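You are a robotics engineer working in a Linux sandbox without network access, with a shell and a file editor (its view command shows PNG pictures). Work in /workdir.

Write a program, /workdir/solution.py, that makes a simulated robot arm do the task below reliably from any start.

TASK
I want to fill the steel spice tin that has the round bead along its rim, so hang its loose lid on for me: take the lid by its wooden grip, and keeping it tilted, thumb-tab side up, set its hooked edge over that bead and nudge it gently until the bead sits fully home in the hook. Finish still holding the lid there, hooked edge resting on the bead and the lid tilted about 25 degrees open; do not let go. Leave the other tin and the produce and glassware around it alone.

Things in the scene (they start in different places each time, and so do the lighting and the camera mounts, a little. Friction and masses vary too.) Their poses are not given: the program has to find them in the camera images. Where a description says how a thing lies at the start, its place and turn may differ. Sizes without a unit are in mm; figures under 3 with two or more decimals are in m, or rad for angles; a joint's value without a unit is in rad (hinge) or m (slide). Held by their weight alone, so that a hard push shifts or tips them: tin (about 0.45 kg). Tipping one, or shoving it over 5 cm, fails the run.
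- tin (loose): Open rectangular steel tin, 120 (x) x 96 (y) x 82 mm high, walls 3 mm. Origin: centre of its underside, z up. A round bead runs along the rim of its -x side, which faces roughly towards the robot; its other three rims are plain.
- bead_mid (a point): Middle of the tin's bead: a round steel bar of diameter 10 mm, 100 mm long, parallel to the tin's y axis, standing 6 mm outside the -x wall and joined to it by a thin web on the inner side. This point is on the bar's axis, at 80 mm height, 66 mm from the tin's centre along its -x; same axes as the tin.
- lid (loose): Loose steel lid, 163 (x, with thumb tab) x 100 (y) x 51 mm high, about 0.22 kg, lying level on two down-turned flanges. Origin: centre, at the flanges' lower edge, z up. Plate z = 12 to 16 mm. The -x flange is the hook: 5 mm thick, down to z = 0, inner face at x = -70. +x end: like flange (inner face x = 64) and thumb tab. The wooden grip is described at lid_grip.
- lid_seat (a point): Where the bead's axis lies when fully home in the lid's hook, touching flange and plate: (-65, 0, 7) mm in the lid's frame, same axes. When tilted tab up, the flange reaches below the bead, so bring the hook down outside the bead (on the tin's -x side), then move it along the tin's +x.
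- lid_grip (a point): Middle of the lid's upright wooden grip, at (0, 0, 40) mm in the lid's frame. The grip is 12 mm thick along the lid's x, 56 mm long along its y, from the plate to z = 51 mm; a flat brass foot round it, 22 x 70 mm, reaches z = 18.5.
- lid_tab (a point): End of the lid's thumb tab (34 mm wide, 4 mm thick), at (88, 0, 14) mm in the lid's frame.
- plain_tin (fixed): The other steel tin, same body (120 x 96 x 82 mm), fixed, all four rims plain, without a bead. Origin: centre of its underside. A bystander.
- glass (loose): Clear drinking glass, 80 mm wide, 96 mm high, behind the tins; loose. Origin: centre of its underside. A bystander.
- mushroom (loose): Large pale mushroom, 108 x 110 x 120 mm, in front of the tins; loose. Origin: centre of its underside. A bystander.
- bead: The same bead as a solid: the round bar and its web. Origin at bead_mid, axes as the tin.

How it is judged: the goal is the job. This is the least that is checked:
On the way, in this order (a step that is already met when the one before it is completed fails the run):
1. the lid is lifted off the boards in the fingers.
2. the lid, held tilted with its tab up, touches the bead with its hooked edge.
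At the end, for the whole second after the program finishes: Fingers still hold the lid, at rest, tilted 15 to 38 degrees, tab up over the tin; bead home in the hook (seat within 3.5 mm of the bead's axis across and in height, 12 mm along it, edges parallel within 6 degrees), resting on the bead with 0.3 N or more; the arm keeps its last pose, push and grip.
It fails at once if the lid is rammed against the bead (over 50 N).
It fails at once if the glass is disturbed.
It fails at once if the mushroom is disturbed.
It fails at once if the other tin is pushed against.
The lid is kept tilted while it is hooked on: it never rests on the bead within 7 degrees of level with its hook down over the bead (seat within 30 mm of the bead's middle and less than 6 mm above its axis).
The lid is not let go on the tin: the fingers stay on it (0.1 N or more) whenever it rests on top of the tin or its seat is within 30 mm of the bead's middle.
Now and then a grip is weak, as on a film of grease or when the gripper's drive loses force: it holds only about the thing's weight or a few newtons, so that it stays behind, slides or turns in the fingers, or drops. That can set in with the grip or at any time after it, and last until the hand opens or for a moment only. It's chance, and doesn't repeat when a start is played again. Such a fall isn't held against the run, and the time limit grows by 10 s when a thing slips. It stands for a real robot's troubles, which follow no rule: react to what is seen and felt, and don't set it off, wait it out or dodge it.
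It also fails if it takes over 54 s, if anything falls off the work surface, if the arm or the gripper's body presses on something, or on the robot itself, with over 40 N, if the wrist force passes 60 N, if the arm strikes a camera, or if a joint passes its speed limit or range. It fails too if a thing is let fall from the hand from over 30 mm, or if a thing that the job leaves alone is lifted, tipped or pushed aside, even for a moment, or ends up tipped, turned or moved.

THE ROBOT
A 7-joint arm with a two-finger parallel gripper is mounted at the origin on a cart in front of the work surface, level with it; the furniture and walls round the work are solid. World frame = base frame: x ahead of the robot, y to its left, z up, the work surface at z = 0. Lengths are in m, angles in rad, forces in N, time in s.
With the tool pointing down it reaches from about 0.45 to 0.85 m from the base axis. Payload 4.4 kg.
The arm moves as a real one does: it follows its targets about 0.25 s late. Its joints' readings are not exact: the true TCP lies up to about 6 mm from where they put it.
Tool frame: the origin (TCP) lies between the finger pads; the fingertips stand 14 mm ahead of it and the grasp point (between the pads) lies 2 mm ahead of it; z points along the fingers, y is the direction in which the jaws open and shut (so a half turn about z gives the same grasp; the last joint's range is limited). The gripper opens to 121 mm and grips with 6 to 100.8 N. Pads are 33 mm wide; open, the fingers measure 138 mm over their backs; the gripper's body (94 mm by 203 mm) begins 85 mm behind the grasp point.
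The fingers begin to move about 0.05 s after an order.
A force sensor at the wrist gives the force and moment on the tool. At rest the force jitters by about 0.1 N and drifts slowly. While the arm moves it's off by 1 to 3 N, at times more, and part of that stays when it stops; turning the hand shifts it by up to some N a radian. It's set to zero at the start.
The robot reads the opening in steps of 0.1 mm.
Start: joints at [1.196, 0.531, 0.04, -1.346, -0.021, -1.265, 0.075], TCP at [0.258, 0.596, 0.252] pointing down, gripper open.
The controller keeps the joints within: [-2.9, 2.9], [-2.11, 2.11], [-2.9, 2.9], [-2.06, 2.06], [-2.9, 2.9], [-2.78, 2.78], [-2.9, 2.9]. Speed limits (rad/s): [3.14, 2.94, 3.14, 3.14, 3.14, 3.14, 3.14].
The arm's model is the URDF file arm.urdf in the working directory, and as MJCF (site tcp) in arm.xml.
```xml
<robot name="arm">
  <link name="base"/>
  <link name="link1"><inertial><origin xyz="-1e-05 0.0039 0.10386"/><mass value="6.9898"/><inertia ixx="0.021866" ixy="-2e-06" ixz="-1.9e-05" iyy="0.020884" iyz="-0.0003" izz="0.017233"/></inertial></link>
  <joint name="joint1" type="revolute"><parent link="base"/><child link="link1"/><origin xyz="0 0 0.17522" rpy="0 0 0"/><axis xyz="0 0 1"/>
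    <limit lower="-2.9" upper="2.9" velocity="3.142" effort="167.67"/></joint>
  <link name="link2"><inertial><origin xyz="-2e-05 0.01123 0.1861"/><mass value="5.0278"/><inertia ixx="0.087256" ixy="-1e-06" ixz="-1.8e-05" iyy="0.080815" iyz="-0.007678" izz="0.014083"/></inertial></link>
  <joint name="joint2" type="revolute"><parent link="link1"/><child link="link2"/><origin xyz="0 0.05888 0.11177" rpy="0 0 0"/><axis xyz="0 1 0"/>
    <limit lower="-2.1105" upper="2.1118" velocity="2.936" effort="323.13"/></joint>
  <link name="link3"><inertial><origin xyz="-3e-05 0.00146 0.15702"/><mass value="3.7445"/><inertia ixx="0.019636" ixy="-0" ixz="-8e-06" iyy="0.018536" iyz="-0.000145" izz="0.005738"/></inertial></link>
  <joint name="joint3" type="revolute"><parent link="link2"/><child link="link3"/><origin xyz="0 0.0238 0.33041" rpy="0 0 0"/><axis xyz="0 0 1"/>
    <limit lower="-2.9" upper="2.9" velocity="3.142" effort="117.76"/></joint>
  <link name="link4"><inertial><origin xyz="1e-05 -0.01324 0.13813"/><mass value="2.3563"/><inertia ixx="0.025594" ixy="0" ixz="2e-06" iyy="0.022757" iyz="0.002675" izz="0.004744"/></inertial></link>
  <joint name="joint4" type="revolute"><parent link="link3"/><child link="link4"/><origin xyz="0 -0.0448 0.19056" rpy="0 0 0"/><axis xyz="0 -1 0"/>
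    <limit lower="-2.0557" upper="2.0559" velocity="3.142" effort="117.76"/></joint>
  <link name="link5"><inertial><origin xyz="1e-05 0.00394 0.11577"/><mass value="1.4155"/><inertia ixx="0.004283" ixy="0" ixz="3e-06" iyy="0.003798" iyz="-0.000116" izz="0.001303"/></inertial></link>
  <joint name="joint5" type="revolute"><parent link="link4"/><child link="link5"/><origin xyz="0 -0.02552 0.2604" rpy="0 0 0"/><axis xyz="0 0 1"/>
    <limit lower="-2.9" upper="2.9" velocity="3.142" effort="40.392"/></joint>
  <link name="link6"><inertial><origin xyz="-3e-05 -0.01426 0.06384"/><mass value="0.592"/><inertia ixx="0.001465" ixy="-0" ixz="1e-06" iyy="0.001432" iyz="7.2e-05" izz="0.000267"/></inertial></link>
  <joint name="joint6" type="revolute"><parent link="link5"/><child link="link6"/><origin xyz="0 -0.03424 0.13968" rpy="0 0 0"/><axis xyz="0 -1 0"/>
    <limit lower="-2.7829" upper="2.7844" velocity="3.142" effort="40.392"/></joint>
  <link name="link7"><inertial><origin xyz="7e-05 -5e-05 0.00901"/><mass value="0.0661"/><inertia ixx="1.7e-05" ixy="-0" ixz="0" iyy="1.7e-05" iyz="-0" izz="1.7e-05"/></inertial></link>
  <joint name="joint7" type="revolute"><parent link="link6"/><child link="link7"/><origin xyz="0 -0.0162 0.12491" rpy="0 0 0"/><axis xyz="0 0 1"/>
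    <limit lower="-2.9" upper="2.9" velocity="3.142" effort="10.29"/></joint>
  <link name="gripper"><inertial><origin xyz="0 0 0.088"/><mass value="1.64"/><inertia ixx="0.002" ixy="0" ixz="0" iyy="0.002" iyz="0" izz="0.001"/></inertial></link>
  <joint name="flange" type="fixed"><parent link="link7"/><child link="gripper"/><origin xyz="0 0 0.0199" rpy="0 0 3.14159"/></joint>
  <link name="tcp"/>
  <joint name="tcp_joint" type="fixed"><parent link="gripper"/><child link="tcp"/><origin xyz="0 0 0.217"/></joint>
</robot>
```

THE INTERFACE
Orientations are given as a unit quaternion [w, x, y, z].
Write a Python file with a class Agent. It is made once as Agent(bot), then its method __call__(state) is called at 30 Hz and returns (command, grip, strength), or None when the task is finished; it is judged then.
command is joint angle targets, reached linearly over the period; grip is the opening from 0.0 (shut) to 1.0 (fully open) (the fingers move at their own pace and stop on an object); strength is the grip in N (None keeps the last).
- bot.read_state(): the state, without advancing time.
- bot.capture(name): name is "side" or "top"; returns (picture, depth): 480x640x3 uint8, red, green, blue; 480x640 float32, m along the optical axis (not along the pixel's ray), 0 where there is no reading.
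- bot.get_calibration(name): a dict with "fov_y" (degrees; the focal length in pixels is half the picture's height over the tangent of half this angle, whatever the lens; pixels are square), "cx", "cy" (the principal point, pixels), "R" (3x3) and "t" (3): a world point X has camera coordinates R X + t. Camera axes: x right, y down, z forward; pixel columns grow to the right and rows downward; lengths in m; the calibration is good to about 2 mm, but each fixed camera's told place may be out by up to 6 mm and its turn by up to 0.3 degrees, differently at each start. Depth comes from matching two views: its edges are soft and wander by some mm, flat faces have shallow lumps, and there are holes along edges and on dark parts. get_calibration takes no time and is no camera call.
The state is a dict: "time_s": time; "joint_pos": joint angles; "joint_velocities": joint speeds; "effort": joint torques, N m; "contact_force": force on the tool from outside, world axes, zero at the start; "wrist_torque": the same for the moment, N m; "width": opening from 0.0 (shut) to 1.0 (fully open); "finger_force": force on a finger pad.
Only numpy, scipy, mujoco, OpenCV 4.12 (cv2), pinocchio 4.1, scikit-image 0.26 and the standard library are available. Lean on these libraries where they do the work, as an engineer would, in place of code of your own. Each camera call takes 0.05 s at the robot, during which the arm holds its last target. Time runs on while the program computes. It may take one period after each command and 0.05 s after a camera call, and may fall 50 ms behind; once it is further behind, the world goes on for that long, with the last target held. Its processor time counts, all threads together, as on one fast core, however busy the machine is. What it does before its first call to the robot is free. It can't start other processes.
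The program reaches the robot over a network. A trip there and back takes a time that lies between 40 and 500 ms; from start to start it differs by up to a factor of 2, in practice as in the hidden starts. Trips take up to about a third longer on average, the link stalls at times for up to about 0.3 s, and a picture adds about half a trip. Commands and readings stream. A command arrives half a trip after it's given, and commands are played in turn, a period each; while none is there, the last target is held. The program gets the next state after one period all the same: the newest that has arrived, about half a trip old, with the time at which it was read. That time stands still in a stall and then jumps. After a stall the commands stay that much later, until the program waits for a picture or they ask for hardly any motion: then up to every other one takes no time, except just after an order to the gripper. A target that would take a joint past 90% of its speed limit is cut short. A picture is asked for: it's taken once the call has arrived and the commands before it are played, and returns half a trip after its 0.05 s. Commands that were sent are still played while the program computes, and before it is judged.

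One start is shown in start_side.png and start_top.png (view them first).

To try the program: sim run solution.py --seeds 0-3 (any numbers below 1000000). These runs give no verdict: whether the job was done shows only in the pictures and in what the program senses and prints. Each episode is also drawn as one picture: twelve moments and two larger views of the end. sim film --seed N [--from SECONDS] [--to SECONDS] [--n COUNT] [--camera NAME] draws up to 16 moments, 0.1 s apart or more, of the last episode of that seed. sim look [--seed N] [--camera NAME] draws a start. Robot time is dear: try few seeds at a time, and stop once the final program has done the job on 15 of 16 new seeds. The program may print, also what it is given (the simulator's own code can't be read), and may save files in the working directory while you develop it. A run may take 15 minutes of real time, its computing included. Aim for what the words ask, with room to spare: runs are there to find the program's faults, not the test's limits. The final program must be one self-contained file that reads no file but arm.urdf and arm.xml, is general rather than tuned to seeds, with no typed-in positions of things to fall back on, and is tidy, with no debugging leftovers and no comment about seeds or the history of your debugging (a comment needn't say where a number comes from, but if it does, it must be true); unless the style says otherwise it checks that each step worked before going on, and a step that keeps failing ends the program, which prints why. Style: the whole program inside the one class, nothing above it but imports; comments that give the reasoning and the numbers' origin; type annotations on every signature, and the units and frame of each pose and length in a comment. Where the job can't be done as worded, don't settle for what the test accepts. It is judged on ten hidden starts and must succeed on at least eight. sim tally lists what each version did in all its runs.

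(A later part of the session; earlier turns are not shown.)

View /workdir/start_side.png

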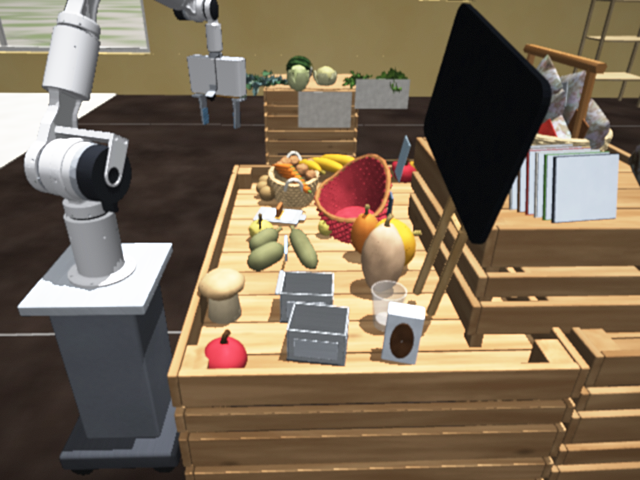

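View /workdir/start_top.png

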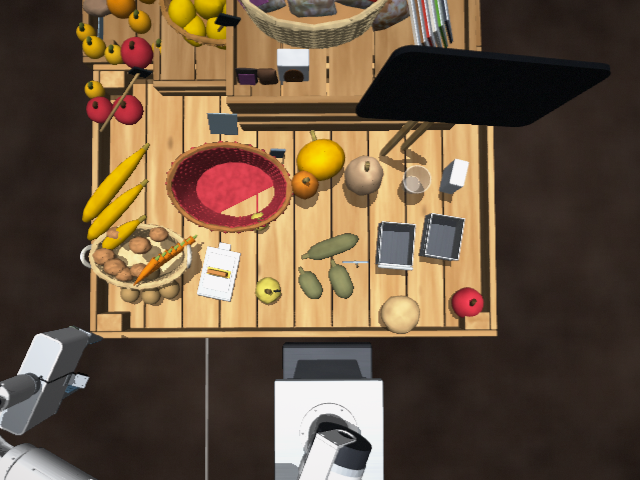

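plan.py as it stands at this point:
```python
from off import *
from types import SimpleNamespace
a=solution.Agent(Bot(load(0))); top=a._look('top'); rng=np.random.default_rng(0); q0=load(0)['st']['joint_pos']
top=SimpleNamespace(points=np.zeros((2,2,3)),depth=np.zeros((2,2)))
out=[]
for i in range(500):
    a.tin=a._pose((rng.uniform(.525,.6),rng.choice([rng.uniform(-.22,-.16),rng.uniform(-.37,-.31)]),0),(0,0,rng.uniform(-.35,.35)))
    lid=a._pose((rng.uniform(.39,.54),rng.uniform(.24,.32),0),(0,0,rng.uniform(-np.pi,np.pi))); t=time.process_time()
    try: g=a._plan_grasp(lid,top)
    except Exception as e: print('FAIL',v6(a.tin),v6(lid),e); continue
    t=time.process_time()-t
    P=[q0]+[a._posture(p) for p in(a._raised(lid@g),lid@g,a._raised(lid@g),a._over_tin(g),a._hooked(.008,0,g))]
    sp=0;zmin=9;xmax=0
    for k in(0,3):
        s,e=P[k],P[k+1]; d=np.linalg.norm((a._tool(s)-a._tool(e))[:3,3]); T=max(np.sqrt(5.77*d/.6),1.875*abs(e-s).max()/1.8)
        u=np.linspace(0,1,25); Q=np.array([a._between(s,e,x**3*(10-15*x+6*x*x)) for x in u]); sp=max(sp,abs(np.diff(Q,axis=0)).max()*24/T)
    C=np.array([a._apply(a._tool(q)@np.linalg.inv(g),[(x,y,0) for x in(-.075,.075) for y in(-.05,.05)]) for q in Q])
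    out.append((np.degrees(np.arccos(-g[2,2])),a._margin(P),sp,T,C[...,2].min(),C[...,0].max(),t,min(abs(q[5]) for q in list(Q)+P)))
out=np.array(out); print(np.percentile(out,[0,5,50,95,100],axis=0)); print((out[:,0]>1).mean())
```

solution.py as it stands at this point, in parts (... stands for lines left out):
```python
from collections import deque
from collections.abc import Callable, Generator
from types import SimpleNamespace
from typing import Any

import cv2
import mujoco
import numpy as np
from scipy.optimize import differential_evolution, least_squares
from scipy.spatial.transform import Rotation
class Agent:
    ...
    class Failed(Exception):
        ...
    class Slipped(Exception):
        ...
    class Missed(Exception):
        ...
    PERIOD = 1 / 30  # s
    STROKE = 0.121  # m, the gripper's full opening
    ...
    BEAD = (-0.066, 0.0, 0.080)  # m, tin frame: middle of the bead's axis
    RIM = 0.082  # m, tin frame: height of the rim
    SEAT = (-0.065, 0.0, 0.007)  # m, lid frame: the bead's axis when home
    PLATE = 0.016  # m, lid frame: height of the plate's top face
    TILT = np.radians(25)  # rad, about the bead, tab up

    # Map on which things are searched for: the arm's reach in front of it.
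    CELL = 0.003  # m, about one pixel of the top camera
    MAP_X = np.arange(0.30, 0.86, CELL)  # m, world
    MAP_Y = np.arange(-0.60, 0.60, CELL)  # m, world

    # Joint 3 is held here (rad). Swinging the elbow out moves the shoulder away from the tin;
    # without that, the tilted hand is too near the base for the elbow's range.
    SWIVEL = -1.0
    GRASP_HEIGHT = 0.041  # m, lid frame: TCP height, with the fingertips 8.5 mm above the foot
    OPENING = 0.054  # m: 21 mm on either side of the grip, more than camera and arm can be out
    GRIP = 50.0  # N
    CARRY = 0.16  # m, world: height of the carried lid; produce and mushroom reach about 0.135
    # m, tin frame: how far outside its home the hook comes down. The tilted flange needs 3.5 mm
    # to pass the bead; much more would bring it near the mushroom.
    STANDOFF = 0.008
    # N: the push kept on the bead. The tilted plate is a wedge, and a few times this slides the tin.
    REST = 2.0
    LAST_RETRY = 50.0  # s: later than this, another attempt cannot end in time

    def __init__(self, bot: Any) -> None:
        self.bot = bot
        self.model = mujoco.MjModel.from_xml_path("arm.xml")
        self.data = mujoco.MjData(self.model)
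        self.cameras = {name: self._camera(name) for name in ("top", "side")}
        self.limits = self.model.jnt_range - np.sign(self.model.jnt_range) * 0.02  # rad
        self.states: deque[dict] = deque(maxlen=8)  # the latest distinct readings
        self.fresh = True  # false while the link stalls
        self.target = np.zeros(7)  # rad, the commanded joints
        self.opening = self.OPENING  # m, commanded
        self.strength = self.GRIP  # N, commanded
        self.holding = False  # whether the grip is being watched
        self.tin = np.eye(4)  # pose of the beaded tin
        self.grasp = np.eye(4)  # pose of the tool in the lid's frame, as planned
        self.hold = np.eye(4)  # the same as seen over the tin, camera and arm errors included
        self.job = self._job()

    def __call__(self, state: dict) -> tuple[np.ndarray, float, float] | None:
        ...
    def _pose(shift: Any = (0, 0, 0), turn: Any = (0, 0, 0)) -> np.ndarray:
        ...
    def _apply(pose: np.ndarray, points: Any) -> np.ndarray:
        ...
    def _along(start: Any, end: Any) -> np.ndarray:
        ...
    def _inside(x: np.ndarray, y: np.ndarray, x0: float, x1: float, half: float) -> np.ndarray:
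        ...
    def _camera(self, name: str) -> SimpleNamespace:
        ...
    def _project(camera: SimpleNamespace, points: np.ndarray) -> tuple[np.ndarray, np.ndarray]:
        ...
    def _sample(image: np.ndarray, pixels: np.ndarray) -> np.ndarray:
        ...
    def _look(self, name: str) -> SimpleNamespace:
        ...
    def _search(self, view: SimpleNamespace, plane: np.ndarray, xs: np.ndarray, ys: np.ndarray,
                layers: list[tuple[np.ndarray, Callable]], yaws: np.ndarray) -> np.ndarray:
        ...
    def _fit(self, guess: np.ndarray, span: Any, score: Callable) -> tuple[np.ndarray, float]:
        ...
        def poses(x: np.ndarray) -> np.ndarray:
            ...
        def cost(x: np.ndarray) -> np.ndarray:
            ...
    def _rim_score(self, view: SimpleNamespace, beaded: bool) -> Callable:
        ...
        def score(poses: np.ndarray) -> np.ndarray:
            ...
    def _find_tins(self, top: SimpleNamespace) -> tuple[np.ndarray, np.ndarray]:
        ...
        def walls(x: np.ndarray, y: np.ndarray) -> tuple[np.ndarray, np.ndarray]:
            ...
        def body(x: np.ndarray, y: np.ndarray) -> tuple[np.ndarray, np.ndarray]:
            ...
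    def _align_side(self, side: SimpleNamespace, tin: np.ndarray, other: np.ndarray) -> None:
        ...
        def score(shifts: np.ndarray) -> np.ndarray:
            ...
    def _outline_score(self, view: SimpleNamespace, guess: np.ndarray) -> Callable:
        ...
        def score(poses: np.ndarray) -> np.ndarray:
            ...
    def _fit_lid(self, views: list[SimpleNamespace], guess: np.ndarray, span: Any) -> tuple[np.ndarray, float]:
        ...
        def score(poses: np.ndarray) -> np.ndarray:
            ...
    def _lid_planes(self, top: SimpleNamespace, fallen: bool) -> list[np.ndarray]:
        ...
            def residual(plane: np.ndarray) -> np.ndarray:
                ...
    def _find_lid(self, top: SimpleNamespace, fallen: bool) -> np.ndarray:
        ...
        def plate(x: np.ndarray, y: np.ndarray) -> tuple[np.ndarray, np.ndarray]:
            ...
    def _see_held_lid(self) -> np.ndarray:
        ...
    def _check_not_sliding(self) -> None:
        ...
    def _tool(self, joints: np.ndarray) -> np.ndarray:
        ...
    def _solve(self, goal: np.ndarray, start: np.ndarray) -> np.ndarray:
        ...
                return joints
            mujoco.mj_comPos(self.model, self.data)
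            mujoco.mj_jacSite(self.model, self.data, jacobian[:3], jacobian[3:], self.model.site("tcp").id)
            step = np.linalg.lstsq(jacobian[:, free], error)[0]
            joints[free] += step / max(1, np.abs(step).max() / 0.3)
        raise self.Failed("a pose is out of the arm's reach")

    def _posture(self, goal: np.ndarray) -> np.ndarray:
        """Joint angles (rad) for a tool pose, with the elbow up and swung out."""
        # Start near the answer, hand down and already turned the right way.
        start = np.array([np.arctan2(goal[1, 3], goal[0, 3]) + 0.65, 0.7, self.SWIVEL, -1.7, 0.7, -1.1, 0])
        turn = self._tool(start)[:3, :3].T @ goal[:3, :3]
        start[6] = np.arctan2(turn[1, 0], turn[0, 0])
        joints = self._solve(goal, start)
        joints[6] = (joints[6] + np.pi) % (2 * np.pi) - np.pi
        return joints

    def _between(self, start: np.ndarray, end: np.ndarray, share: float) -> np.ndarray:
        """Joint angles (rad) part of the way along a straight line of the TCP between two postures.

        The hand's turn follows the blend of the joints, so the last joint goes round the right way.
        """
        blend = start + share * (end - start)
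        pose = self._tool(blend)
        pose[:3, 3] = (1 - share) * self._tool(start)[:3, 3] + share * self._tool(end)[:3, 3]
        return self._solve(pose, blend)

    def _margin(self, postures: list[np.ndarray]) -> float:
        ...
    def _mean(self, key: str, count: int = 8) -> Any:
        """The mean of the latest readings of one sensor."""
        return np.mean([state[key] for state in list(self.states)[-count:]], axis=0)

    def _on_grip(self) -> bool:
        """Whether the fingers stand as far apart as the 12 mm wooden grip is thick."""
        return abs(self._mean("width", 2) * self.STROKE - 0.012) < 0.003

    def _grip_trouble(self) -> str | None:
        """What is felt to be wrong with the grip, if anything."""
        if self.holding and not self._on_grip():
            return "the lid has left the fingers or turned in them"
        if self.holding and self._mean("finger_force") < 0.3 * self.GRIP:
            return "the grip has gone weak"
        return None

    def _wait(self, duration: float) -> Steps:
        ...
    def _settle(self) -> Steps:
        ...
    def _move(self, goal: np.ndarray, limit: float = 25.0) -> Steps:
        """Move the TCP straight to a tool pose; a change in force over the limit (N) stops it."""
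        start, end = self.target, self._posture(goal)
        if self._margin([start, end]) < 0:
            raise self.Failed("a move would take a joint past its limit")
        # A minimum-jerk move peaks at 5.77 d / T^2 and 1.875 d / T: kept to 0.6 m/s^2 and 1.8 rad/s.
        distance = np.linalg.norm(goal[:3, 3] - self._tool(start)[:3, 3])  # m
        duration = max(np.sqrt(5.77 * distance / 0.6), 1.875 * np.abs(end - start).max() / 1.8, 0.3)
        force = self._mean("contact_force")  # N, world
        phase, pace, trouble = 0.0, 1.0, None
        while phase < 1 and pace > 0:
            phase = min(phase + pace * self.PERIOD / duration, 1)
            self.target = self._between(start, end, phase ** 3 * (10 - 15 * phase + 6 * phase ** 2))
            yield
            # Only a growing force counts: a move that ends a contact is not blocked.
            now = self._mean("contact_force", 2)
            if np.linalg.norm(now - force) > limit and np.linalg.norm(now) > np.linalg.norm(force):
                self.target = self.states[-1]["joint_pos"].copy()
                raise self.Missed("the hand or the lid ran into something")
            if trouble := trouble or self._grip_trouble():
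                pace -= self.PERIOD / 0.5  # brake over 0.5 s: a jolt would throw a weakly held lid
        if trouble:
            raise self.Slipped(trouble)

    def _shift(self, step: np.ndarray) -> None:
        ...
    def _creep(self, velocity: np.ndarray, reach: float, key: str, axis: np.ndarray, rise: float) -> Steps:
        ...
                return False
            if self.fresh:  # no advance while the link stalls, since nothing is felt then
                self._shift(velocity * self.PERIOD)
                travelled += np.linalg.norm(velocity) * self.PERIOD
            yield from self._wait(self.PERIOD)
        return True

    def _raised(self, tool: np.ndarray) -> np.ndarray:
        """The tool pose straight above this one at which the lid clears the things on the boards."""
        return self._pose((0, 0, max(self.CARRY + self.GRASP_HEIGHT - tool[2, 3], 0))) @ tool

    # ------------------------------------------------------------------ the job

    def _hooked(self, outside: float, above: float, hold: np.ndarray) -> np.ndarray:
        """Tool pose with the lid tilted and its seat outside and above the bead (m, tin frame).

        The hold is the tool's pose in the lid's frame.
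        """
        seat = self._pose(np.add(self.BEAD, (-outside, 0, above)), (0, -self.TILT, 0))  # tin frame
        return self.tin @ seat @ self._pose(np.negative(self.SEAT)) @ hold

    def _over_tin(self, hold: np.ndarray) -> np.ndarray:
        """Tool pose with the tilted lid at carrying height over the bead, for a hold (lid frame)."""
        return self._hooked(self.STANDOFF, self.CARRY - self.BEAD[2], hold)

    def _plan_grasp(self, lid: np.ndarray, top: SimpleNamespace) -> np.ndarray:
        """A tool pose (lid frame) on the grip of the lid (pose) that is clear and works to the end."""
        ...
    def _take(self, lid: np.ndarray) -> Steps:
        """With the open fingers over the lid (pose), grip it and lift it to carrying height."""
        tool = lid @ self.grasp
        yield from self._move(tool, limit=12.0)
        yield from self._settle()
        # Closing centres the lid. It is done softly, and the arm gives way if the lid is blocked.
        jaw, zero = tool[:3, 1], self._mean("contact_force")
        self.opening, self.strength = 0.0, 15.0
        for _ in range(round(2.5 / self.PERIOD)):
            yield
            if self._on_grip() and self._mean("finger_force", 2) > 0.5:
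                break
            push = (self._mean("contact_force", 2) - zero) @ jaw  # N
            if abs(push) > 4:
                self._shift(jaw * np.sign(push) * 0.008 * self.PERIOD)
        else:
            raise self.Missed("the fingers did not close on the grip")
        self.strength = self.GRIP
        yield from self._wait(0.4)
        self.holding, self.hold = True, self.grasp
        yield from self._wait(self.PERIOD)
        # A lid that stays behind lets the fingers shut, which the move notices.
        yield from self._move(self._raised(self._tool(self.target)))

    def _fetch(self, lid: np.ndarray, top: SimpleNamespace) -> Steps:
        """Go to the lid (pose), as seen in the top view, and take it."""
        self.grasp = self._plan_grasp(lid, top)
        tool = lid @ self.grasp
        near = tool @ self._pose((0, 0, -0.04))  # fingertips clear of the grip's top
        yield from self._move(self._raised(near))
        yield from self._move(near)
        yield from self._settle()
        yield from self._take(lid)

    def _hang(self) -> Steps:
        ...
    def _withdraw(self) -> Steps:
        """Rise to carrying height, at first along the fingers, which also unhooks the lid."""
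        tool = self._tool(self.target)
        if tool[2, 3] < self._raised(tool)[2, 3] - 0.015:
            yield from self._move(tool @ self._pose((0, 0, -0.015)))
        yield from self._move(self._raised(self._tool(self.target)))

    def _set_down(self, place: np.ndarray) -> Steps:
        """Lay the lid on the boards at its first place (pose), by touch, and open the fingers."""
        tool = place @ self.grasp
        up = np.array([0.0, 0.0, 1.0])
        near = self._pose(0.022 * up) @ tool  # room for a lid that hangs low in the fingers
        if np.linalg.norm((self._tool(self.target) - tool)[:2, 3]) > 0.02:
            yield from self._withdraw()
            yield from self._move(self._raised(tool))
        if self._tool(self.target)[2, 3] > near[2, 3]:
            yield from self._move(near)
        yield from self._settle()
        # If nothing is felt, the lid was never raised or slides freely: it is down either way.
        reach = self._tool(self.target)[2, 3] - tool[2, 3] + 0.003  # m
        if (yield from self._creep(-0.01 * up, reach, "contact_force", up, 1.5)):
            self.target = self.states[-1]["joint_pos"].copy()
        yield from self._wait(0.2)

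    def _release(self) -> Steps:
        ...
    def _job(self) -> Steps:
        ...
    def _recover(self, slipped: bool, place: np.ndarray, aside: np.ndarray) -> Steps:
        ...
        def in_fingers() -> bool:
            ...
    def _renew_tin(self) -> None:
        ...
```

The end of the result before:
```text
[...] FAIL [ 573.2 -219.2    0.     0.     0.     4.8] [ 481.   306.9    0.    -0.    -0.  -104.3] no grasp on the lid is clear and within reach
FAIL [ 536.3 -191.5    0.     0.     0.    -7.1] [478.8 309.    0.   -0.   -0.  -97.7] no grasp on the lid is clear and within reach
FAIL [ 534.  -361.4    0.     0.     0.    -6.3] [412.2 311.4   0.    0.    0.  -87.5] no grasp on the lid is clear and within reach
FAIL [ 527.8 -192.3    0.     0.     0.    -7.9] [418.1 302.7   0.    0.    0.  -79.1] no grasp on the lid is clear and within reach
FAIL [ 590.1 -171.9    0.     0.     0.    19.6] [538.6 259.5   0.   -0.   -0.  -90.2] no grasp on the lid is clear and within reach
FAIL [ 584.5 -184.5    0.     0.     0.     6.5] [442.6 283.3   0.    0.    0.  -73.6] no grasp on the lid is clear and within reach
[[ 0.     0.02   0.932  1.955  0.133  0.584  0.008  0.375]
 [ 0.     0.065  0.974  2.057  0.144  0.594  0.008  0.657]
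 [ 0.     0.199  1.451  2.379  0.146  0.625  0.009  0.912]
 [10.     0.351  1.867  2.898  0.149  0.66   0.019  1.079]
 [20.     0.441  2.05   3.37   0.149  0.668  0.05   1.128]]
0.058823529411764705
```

```bash
cd /workdir; python - <<'E'
s=open('solution.py').read()
def rep(a,b):
    global s
    assert s.count(a)==1,a
    s=s.replace(a,b)
def between(a,b,new):
    global s
    i=s.index(a); j=s.index(b,i) if b else len(s)
    s=s[:i]+new+s[j:]
rep("from types import","from itertools import product\nfrom types import")
between("    # Joint 3 is held here","    GRASP_HEIGHT",'''    # rad: angles to hold joint 3 at, best first. Swinging the elbow out moves the shoulder away
    # from the tin; without that, the tilted hand is too near the base for the elbow's range.
    # Other angles turn the wrist, for when the last joint would be at its limit.
    LID_SWIVELS = (-1.0, -0.3, 0.4, 1.0)
    TIN_SWIVELS = (-1.0, -1.3, -0.6)
''')
rep("    CARRY = 0.16  # m, world: height of the carried lid; produce and mushroom reach about 0.135",
    "    CARRY = 0.15  # m, world: the carried lid's lowest corner; what it passes over reaches 0.135")
rep("        self.tin = np.eye(4)","        self.rescuing = False  # whether a grip known to be bad is being set down\n        self.lid_swivel, self.tin_swivel = self.LID_SWIVELS[0], self.TIN_SWIVELS[0]  # rad\n        self.tin = np.eye(4)")
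between("    def _posture","    def _between",'''    def _posture(self, goal: np.ndarray, swivel: float) -> np.ndarray:
        """Joint angles (rad) for a tool pose, with the elbow up and joint 3 at the swivel (rad)."""
        # Start near the answer: hand down, facing the goal, and already turned the right way.
        bearing = np.arctan2(goal[1, 3], goal[0, 3])
        start = np.array([bearing - 0.65 * swivel, 0.6, swivel, -1.7, -0.7 * swivel, -1.0, 0])
        turn = self._tool(start)[:3, :3].T @ goal[:3, :3]
        start[6] = np.arctan2(turn[1, 0], turn[0, 0])
        joints = self._solve(goal, start)
        joints[6] = (joints[6] + np.pi) % (2 * np.pi) - np.pi
        return joints

''')
between("    def _grip_trouble","    def _wait",'''    def _in_fingers(self) -> bool:
        """Whether the fingers are closed on something like the grip, straight or askew."""
        return self.opening == 0 and 0.006 < self._mean("width", 2) * self.STROKE < 0.03

    def _grip_trouble(self) -> str | None:
        """What is felt to be wrong with the grip, if anything."""
        if not self.holding:
            return None
        if not self._in_fingers():
            return "the lid has left the fingers"
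        if not self.rescuing and not self._on_grip():
            return "the lid has turned in the fingers"
        if not self.rescuing and self._mean("finger_force") < 0.25 * self.GRIP:
            return "the grip has gone weak"
        return None

''')
between("    def _move","        if self._margin([start",'''    def _move(self, goal: np.ndarray, swivel: float | None = None, limit: float = 25.0) -> Steps:
        """Move the TCP straight to a tool pose; a change in force over the limit (N) stops it.

        With a swivel (rad) the arm takes a new posture, and without one it keeps the present one.
        """
        start = self.target
        end = self._solve(goal, start) if swivel is None else self._posture(goal, swivel)
''')
between("    def _raised","    # ------------------------------------------------------------------ the job",'''    def _halt(self) -> None:
        """Stop where the arm is, dropping the lead that the target has over it."""
        self.target = np.clip(self.states[-1]["joint_pos"], *self.limits.T)

''')
rep('''                self.target = self.states[-1]["joint_pos"].copy()
                raise self.Missed("the hand''','''                self._halt()
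                raise self.Missed("the hand''')
between("    def _over_tin","    def _take",'''    def _raised(self, tool: np.ndarray, hold: np.ndarray) -> np.ndarray:
        """The tool pose straight above this one that has a lid so held at carrying height."""
        corners = list(product((-0.075, 0.088), (-0.05, 0.05), (0,)))  # m, lid frame
        lowest = self._apply(tool @ np.linalg.inv(hold), corners)[:, 2].min()  # m, world
        return self._pose((0, 0, max(self.CARRY - lowest, 0))) @ tool

    def _plan_grasp(self, lid: np.ndarray, top: SimpleNamespace) -> None:
        """Choose a grasp on the lid (pose), and postures, that are clear and work to the end."""
        points = top.points[(top.depth > 0) & (top.points[..., 2] > 0.03)]  # m, world
        points = points[np.linalg.norm(points - lid[:3, 3], axis=1) < 0.3]

        def postures(tool: np.ndarray, grasp: np.ndarray, swivels: tuple) -> list[np.ndarray]:
            """Joints (rad) at a tool pose and above it, for the first swivel with room to spare."""
            for swivel in swivels:
                try:
                    pair = [self._posture(pose, swivel) for pose in (tool, self._raised(tool, grasp))]
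                    if abs(pair[0][6] - pair[1][6]) < 1 and self._margin(pair) > 0.03:
                        return pair
                except self.Failed:
                    continue
            return []

        # Upright is best. Leaning about the jaws' direction moves the wrist along the bead, which
        # can give the elbow room or take the gripper's body away from a neighbour.
        for lean in np.radians([0, 10, -10, 20, -20]):
            options = []
            for sign in (1, -1):
                # A leaning fingertip reaches lower with one corner, so it grips higher.
                grasp = self._pose((0, 0, self.GRASP_HEIGHT + 0.01 * abs(lean)), (lean, 0, 0))
                grasp[:3, :3] = grasp[:3, :3] @ [[0, sign, 0], [sign, 0, 0], [0, 0, -1]]
                # m, tool frame: the gripper's body with its side bracket, as the cameras show it.
                x, y, z = self._apply(np.linalg.inv(lid @ grasp), points).T
                if np.count_nonzero(self._inside(x, y, -0.064, 0.036, 0.106) & (z < -0.09)) > 20:
                    continue
                at_lid = postures(lid @ grasp, grasp, self.LID_SWIVELS)
                # 20 mm outside the bead leaves room for the correction that the cameras will give.
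                at_tin = postures(self._hooked(0.02, 0, grasp), grasp, self.TIN_SWIVELS)
                if at_lid and at_tin and self._margin([at_lid[1], at_tin[1]]) > 0.02:
                    wrist = max(abs(joints[6]) for joints in at_lid + at_tin)  # rad
                    options.append((wrist, sign, grasp, at_lid[0][2], at_tin[0][2]))
            if options:
                _, _, self.grasp, self.lid_swivel, self.tin_swivel = min(options)
                self.hold = self.grasp
                return
        raise self.Failed("no grasp on the lid is clear and within reach")

''')
rep("        yield from self._move(self._raised(self._tool(self.target)))\n\n    def _fetch","        yield from self._move(self._raised(self._tool(self.target), self.grasp))\n\n    def _fetch")
between("        self.grasp = self._plan_grasp(lid, top)","        yield from self._move(near)",'''        self._plan_grasp(lid, top)
        near = lid @ self.grasp @ self._pose((0, 0, -0.04))  # tool pose, fingertips above the grip
        yield from self._move(self._raised(near, self.grasp), self.lid_swivel)
''')
between("    def _hang",None,'''    def _line_up(self) -> Steps:
        """From carrying height, bring the tilted lid's hook to just above and outside the bead."""
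        # m, tin frame. The hook's lower edge is 10.6 mm below the seat: 4 mm above the bead's top.
        def hover() -> np.ndarray:
            return self._hooked(self.STANDOFF, self.HOVER, self.hold)

        # Cameras and arm are each out by several mm. Seeing the held lid next to the tin, in the
        # same cameras, cancels both. The first look is from above the mushroom's height.
        yield from self._move(self._raised(hover(), self.hold), self.tin_swivel)
        yield from self._settle()
        self._see_held_lid()
        moved = self.grasp @ np.linalg.inv(self.hold)  # pose, frame of the lid as it was grasped
        if moved[2, 3] < -0.012 or Rotation.from_matrix(moved[:3, :3]).magnitude() > np.radians(12):
            raise self.Slipped("the lid has slid or turned too far in the fingers")
        yield from self._move(self._raised(hover(), self.hold))
        yield from self._move(hover(), limit=8.0)
        yield from self._settle()
        self._check_not_sliding()
        yield from self._move(hover())
        yield from self._settle()

    def _hook_on(self) -> Steps:
        """Lower the hook outside the bead, nudge it home, and rest the lid there."""
        # World directions: along the plate towards the tab, along the bead, and out of the plate.
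        slope, bead, normal = (self.tin @ self._pose(turn=(0, -self.TILT, 0)))[:3, :3].T

        # Down until the plate is just off the bead: resting on it would drag the tin along.
        gap = 0.003  # m, between plate and bead; the flange reaches 7 mm past the seat
        above = (gap - self.STANDOFF * np.sin(self.TILT)) / np.cos(self.TILT)  # m, tin frame
        low = self._hooked(self.STANDOFF, above, self.hold)  # tool pose
        down = np.array([0, 0, -0.01])  # m/s, world
        if (yield from self._creep(down, self.HOVER - above, "contact_force", normal, 2.0)):
            self._halt()
            if self._tool(self.target)[2, 3] - low[2, 3] > 0.005:
                raise self.Missed("the lid met the tin before its hook was down")
            yield from self._move(self._pose(gap * normal) @ self._tool(self.target))
        yield from self._settle()
        yield from self._wait(0.2)

        # The tin slides at under 1 N, which is lost in the force reading. The moment shows it
        # well: 0.25 m from the sensor it gives about 0.2 N m, against 0.01 N m of noise.
        reach = self.STANDOFF / np.cos(self.TILT) + 0.008  # m
        if not (yield from self._creep(0.0035 * slope, reach, "wrist_torque", bead, 0.05)):
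            raise self.Missed("the hook did not meet the bead")
        yield from self._wait(0.6)

        # With the flange against the bead, lower the plate onto it.
        zero = self._mean("contact_force")  # N, world
        if not (yield from self._creep(-0.0015 * normal, gap + 0.006, "contact_force", normal, 0.9)):
            raise self.Missed("the plate did not meet the bead")
        for _ in range(6):
            yield from self._wait(0.7)
            push = (self._mean("contact_force") - zero) @ normal  # N
            if 0.7 * self.REST < push < 2 * self.REST:
                break
            self._shift(normal * (push - self.REST) / 10e3)  # the arm gives about 1 mm per 10 N
        else:
            raise self.Missed("the push on the bead does not settle")

        self._check_not_sliding()
        yield from self._wait(0.3)
        if (self._mean("contact_force") - zero) @ normal < 0.4 * self.REST:
            raise self.Missed("the lid does not stay on the bead")

    def _job(self) -> Steps:
        """Find the things, then take the lid and hang it on, trying again after a slip or a miss."""
        self._halt()
        aside = self._tool(self.target)  # tool pose at the start, out of both cameras' way
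        for tries_left in (2, 1, 0):
            try:
                top = self._look("top")
                self.tin, other = self._find_tins(top)
                place = self._find_lid(top, fallen=False)  # pose of the lid at the start
                break
            except self.Missed:
                if not tries_left:
                    raise
        self._align_side(self._look("side"), self.tin, other)

        get_lid = self._fetch(place, top)
        for tries_left in (4, 3, 2, 1, 0):
            try:
                yield from get_lid
                yield from self._line_up()
                yield from self._hook_on()
                print("The lid is held open, with the bead home in its hook.")
                return
            except (self.Slipped, self.Missed) as trouble:
                if not tries_left or self.states[-1]["time_s"] > self.LAST_RETRY:
                    raise
                print(f"Trying again: {trouble}.")
                get_lid = self._recover(isinstance(trouble, self.Slipped), place, aside)

    # ------------------------------------------------------------------ recovery

    def _recover(self, slipped: bool, place: np.ndarray, aside: np.ndarray) -> Steps:
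        """Get back to holding the lid firmly at carrying height, with the tin's pose renewed.

        `place` is the lid's pose at the start and `aside` a tool pose clear of the cameras' view.
        """
        if not (self.holding and self._in_fingers()):
            # The lid lies somewhere: step aside, find it and take it anew.
            yield from self._release()
            yield from self._withdraw()
            yield from self._move(aside, self.LID_SWIVELS[0])
            yield from self._settle()
            top = self._look("top")
            self._renew_tin(top)
            yield from self._fetch(self._find_lid(top, fallen=True), top)
        elif slipped or self.rescuing:
            # The lid is still held, but badly: squeeze harder, lay it down and grip it anew.
            self.rescuing, self.strength = True, 2 * self.GRIP
            yield from self._set_down(place)
            yield from self._release()
            self._renew_tin(self._look("top"))
            yield from self._take(place)
        else:
            # The grip is sound, so the tin may not be where it was thought to be: uncover it.
            yield from self._withdraw()
            yield from self._move(self._raised(place @ self.grasp, self.grasp), self.lid_swivel)
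            yield from self._settle()
            self._renew_tin(self._look("top"))

    def _withdraw(self) -> Steps:
        """Rise to carrying height, at first along the fingers, which also unhooks the lid."""
        tool = self._tool(self.target)
        if self._raised(tool, self.hold)[2, 3] - tool[2, 3] > 0.015:
            yield from self._move(tool @ self._pose((0, 0, -0.012)))
        yield from self._move(self._raised(self._tool(self.target), self.hold))

    def _set_down(self, place: np.ndarray) -> Steps:
        """Lay the lid on the boards at its first place (pose), by touch."""
        tool = place @ self.grasp
        up = np.array([0.0, 0.0, 1.0])
        near = self._pose(0.022 * up) @ tool  # tool pose with room for a lid that hangs low
        if np.linalg.norm((self._tool(self.target) - tool)[:2, 3]) > 0.01:
            yield from self._withdraw()
            yield from self._move(self._raised(tool, self.grasp), self.lid_swivel)
        if self._tool(self.target)[2, 3] > near[2, 3]:
            yield from self._move(near)
        yield from self._settle()
        # If nothing is felt, the lid was never raised or slides freely: it is down either way.
        reach = self._tool(self.target)[2, 3] - tool[2, 3]  # m
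        if (yield from self._creep(-0.01 * up, reach, "contact_force", up, 1.5)):
            self._halt()
        yield from self._wait(0.3)

    def _release(self) -> Steps:
        """Open the fingers, and check that they did."""
        self.holding = self.rescuing = False
        self.opening, self.strength = self.OPENING, self.GRIP
        for _ in range(round(3 / self.PERIOD)):
            yield
            if self._mean("width", 2) * self.STROKE > self.OPENING - 0.005:
                return
        raise self.Failed("the fingers do not open")

    def _renew_tin(self, top: SimpleNamespace) -> None:
        """Find the tin again, as it may have been nudged; if the lid hides it, its last pose stands."""
        try:
            tin, _ = self._find_tins(top)
        except self.Missed:
            return
        if np.linalg.norm((tin - self.tin)[:3, 3]) < 0.05:  # any further, and it is the other tin
            self.tin = tin
''')
rep('''        # m, tin frame. The hook's lower edge is 10.6 mm below the seat: 4 mm above the bead's top.
        def hover() -> np.ndarray:
''','''        def hover() -> np.ndarray:
            """The tool pose for that, by the latest hold."""
''')
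rep("    # N: the push kept","    # m, tin frame: the seat's height over the bead's axis that keeps the hook 4 mm above the bead.\n    HOVER = 0.02\n    # N: the push kept")
open('solution.py','w').write(s)
p=open('plan.py').read()
p=p.replace("try: g=a._plan_grasp(lid,top)","try: a._plan_grasp(lid,top); g=a.grasp")
p=p.replace("P=[q0]+[a._posture(p) for p in(a._raised(lid@g),lid@g,a._raised(lid@g),a._over_tin(g),a._hooked(.008,0,g))]","P=[q0]+[a._posture(p,a.lid_swivel) for p in(a._raised(lid@g,g),lid@g,a._raised(lid@g,g))]+[a._posture(p,a.tin_swivel) for p in(a._raised(a._hooked(.008,0,g),g),a._hooked(.008,0,g))]")
p=p.replace("for q in list(Q)+P)))","for q in list(Q)+P),a.lid_swivel,a.tin_swivel))").replace("range(500)","range(1500)")
p+="print(np.unique(out[:,-2:].round(2),axis=0,return_counts=True),np.unique(out[:,0].round(),return_counts=True))\n"
open('plan.py','w').write(p)
E
python plan.py
cat > harness.py <<'E'


import pickle, sys, time
Base = Agent
class Agent(Base):
    def __init__(s, bot):
        outer = s
        class B:
            def get_calibration(_, n): return bot.get_calibration(n)
            def capture(_, n):
                r = bot.capture(n); outer.shots.append((n, outer.states[-1], r)); return r
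        s.shots = []; s.log = []; s.cal = {n: bot.get_calibration(n) for n in ('top', 'side')}; s.seen = []
        super().__init__(B())
    def tag(s):
        g = s.job; names = []
        while g is not None and hasattr(g, 'gi_code'):
            names.append(g.gi_code.co_name[1:5]); g = g.gi_yieldfrom
        return '.'.join(names[1:3])
    def _fit_lid(s, views, guess, span):
        lid, sc = super()._fit_lid(views, guess, span)
        if len(views) == 2:
            def v6(T): return np.r_[T[:3, 3] * 1e3, np.degrees(Rotation.from_matrix(T[:3, :3]).as_rotvec())].round(1)
            B = s.tin @ s._pose(s.BEAD, (0, -s.TILT, 0)); s.seen.append(lid)
            print('%.1f' % s.states[-1]['time_s'], 'change', v6(np.linalg.inv(guess) @ lid), 'score %.2f' % sc, 'seat', v6(np.linalg.inv(B) @ lid @ s._pose(s.SEAT)))
        return lid, sc
    def _creep(s, v, reach, key, axis, rise):
        p = s._tool(s.target)[:3, 3]; s.z = s._mean('contact_force')
        r = yield from super()._creep(v, reach, key, axis, rise); s.ax = axis
        print('%.1f' % s.states[-1]['time_s'], 'creep', key, r, 'at %.1f' % (1e3 * np.linalg.norm(s._tool(s.states[-1]['joint_pos'])[:3, 3] - p)), 'cmd %.1f' % (1e3 * np.linalg.norm(s._tool(s.target)[:3, 3] - p)))
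        return r
    def __call__(s, st):
        np.set_printoptions(suppress=True)
        r = super().__call__(st)
        if r is None:
            s.n = getattr(s, 'n', 0) + 1
            if s.n == 1: s.tend = st['time_s']
            if s.n < 30:
                s.log.append((st, s.target.copy(), 'end')); return s.target, s.opening / s.STROKE, s.strength
            if hasattr(s, 'ax'): print('end %.1f' % s.tend, 'push', np.round([(l[0]['contact_force'] - s.z) @ s.ax for l in s.log[-29::7]], 1), 'swivel', s.lid_swivel, s.tin_swivel, 'q', s.target.round(2))
            for n in ('top', 'side'): s.bot.capture(n)
            pickle.dump(dict(log=s.log, shots=s.shots, cal=s.cal, tin=s.tin, seen=s.seen, cams={n: c.pose for n, c in s.cameras.items()}), open('data/r_%.5f.pkl' % s.cal['top']['t'][0], 'wb'))
            print('file', 'data/r_%.5f.pkl' % s.cal['top']['t'][0])
            return None
        s.log.append((st, r[0], s.tag())); return INJECT(s, st, r)
def INJECT(s, st, r): return r
E
cat solution.py harness.py > dbg.py; sim run dbg.py --seeds 0,2,5,6
```

```text
FAIL [ 527.8 -192.3    0.     0.     0.    -7.9] [418.1 302.7   0.    0.    0.  -79.1] no grasp on the lid is clear and within reach
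[[ 0.     0.033  0.931  1.956  0.137  0.583  0.008  0.483 -1.    -1.3  ]
 [ 0.     0.071  0.983  2.067  0.143  0.594  0.009  0.645 -1.    -1.   ]
 [ 0.     0.197  1.517  2.421  0.144  0.626  0.011  0.914 -1.    -1.   ]
 [ 0.     0.364  1.879  2.996  0.148  0.661  0.015  1.088 -0.3   -1.   ]
 [20.     0.442  2.045  3.454  0.15   0.669  0.085  1.139  0.4   -0.6  ]]
0.01801200800533689
(array([[-1. , -1.3],
       [-1. , -1. ],
       [-1. , -0.6],
       [-0.3, -1.3],
       [-0.3, -1. ],
       [ 0.4, -1.3],
       [ 0.4, -1. ]]), array([  26, 1306,   18,    1,  111,    1,   36])) (array([ 0., 10., 20.]), array([1472,   25,    2]))
seed 0: stopped at 54.00 s: out of time (54.0 s, 2.45 s of it while the program computed)
  peaks (forces smoothed over 0.04 s; joint_speed as a share of its limit): {'wrist_N': 5.8, 'joint_speed': 0.5}
  printed:
    10.5 change [7.3 7.6 0.8 0.  0.6 0.4] score 0.58 seat [34.   7.4 78.1  0.   0.6  0.5]
    12.7 change [-0.8  1.4 -0.9  0.6  0.9 -0.7] score 0.65 seat [ 0.8  2.5 21.9  0.6  0.9 -0.7]
    15.9 creep contact_force False at 17.7 cmd 20.7
    19.2 creep wrist_torque True at 8.4 cmd 9.6
    21.5 creep contact_force True at 2.0 cmd 2.5
    Trying again: the push on the bead does not settle.
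    33.3 change [ 0.5  0.1  0.1 -0.1  0.5 -1. ] score 0.64 seat [27.2  1.6 77.2 -0.1  0.5 -0.9]
    35.5 change [-0.2 -0.4 -0.   1.   0.7 -0. ] score 0.65 seat [ 1.3 -0.1 22.4  1.1  0.6 -0. ]
    38.3 creep contact_force False at 17.7 cmd 20.7
    41.5 creep wrist_torque True at 8.5 cmd 9.6
    43.7 creep contact_force True at 1.8 cmd 2.3
    45.1 change [-1.8  0.7 -1.4  1.5  0.4 -0.2] score 0.63 seat [ 0.3  0.4 -0.2  1.5  0.4 -0.2]
    Trying again: the lid does not stay on the bead.
    53.2 change [ 2.1 -0.5  1.5 -0.2  0.5 -0.4] score 0.66 seat [28.8  0.4 78.5 -0.1  0.5 -0.4]
seed 2: stopped at 54.00 s: out of time (54.0 s, 2.15 s of it while the program computed)
  peaks (forces smoothed over 0.04 s; joint_speed as a share of its limit): {'wrist_N': 5.83, 'joint_speed': 0.32}
  printed:
    10.6 change [ 7.3  4.4 -0.3  1.  -0.1 -0.2] score 0.66 seat [34.   5.  76.1  1.  -0.1 -0.2]
    12.8 change [ 0.1  0.1 -0.7  0.8  0.2  0.3] score 0.65 seat [ 1.6 -0.1 21.4  0.8  0.2  0.3]
    16.0 creep contact_force False at 17.8 cmd 20.7
    19.3 creep wrist_torque True at 8.1 cmd 9.0
    21.6 creep contact_force True at 2.0 cmd 2.5
    Trying again: the push on the bead does not settle.
    33.4 change [ 0.1  0.3  0.4  1.3  0.1 -0.4] score 0.69 seat [26.8  0.9 77.1  1.3  0.1 -0.3]
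    35.7 change [ 0.2 -0.1  0.4  0.5  0.6  0. ] score 0.63 seat [ 1.7  0.1 22.8  0.5  0.6  0.1]
    38.6 creep contact_force False at 17.1 cmd 20.7
    41.9 creep wrist_torque True at 8.3 cmd 9.4
    43.8 creep contact_force True at 1.3 cmd 1.9
    Trying again: the push on the bead does not settle.
seed 5: stopped at 54.00 s: out of time (54.0 s, 1.96 s of it while the program computed)
  peaks (forces smoothed over 0.04 s; joint_speed as a share of its limit): {'wrist_N': 5.81, 'joint_speed': 0.55}
  printed:
    11.9 change [ 0.5 -3.1 -0.4 -1.3  0.1  0. ] score 0.71 seat [27.4 -2.5 76.1 -1.3  0.1  0.1]
    14.2 change [-0.4  1.1 -0.7  0.8  0.5 -0.3] score 0.65 seat [ 1.   1.2 21.7  0.8  0.5 -0.3]
    17.4 creep contact_force False at 16.9 cmd 20.7
    20.3 creep wrist_torque True at 7.1 cmd 8.3
    23.7 creep contact_force True at 3.8 cmd 4.3
    Trying again: the push on the bead does not settle.
    36.6 change [ 0.6 -1.7  1.  -1.2  0.2  0.3] score 0.73 seat [27.5 -1.6 77.6 -1.1  0.2  0.4]
    38.9 change [-0.1  1.2 -0.9  0.6  0.8  0.1] score 0.65 seat [ 1.5  0.9 21.8  0.6  0.7  0.1]
    42.2 creep contact_force False at 17.7 cmd 20.7
    45.2 creep wrist_torque True at 7.8 cmd 8.9
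    48.7 creep contact_force True at 3.7 cmd 4.3
    52.9 change [-0.2  0.8 -0.6  0.7  0.7 -0.2] score 0.66 seat [ 1.1  0.8 -0.9  0.7  0.7 -0.2]
    The lid is held open, with the bead home in its hook.
seed 6: ran (30.29 s, 1.27 s of it while the program computed)
  peaks (forces smoothed over 0.04 s; joint_speed as a share of its limit): {'wrist_N': 9.88, 'joint_speed': 0.56}
  printed:
    10.9 change [ 4.8 -2.   0.7  1.1  0.6 -0. ] score 0.76 seat [31.5 -1.8 78.1  1.1  0.6 -0. ]
    13.1 change [-0.2  0.5 -1.7  0.9  0.6 -0.3] score 0.70 seat [ 1.4  1.  20.6  0.9  0.5 -0.3]
    16.5 creep contact_force False at 16.4 cmd 20.7
    19.8 creep wrist_torque True at 7.8 cmd 9.1
    22.8 creep contact_force True at 3.2 cmd 3.7
    27.0 change [-0.4  0.  -0.1  1.4  0.6 -0. ] score 0.72 seat [ 1.2 -0.1 -0.1  1.4  0.6 -0. ]
    The lid is held open, with the bead home in its hook.
    end 27.8 push [3.3 2.9 3.1 3.3 3. ] swivel -1.0 -1.0 q [ 0.25  0.72 -1.   -1.89  1.28 -0.8   0.19]
    file data/r_-0.00740.pkl
seed 0 drawn, picture: /workdir/pics/film_14_0.png
seed 2 drawn, picture: /workdir/pics/film_14_2.png
seed 5 drawn, picture: /workdir/pics/film_14_5.png
seed 6 drawn, picture: /workdir/pics/film_14_6.png
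4 run
```

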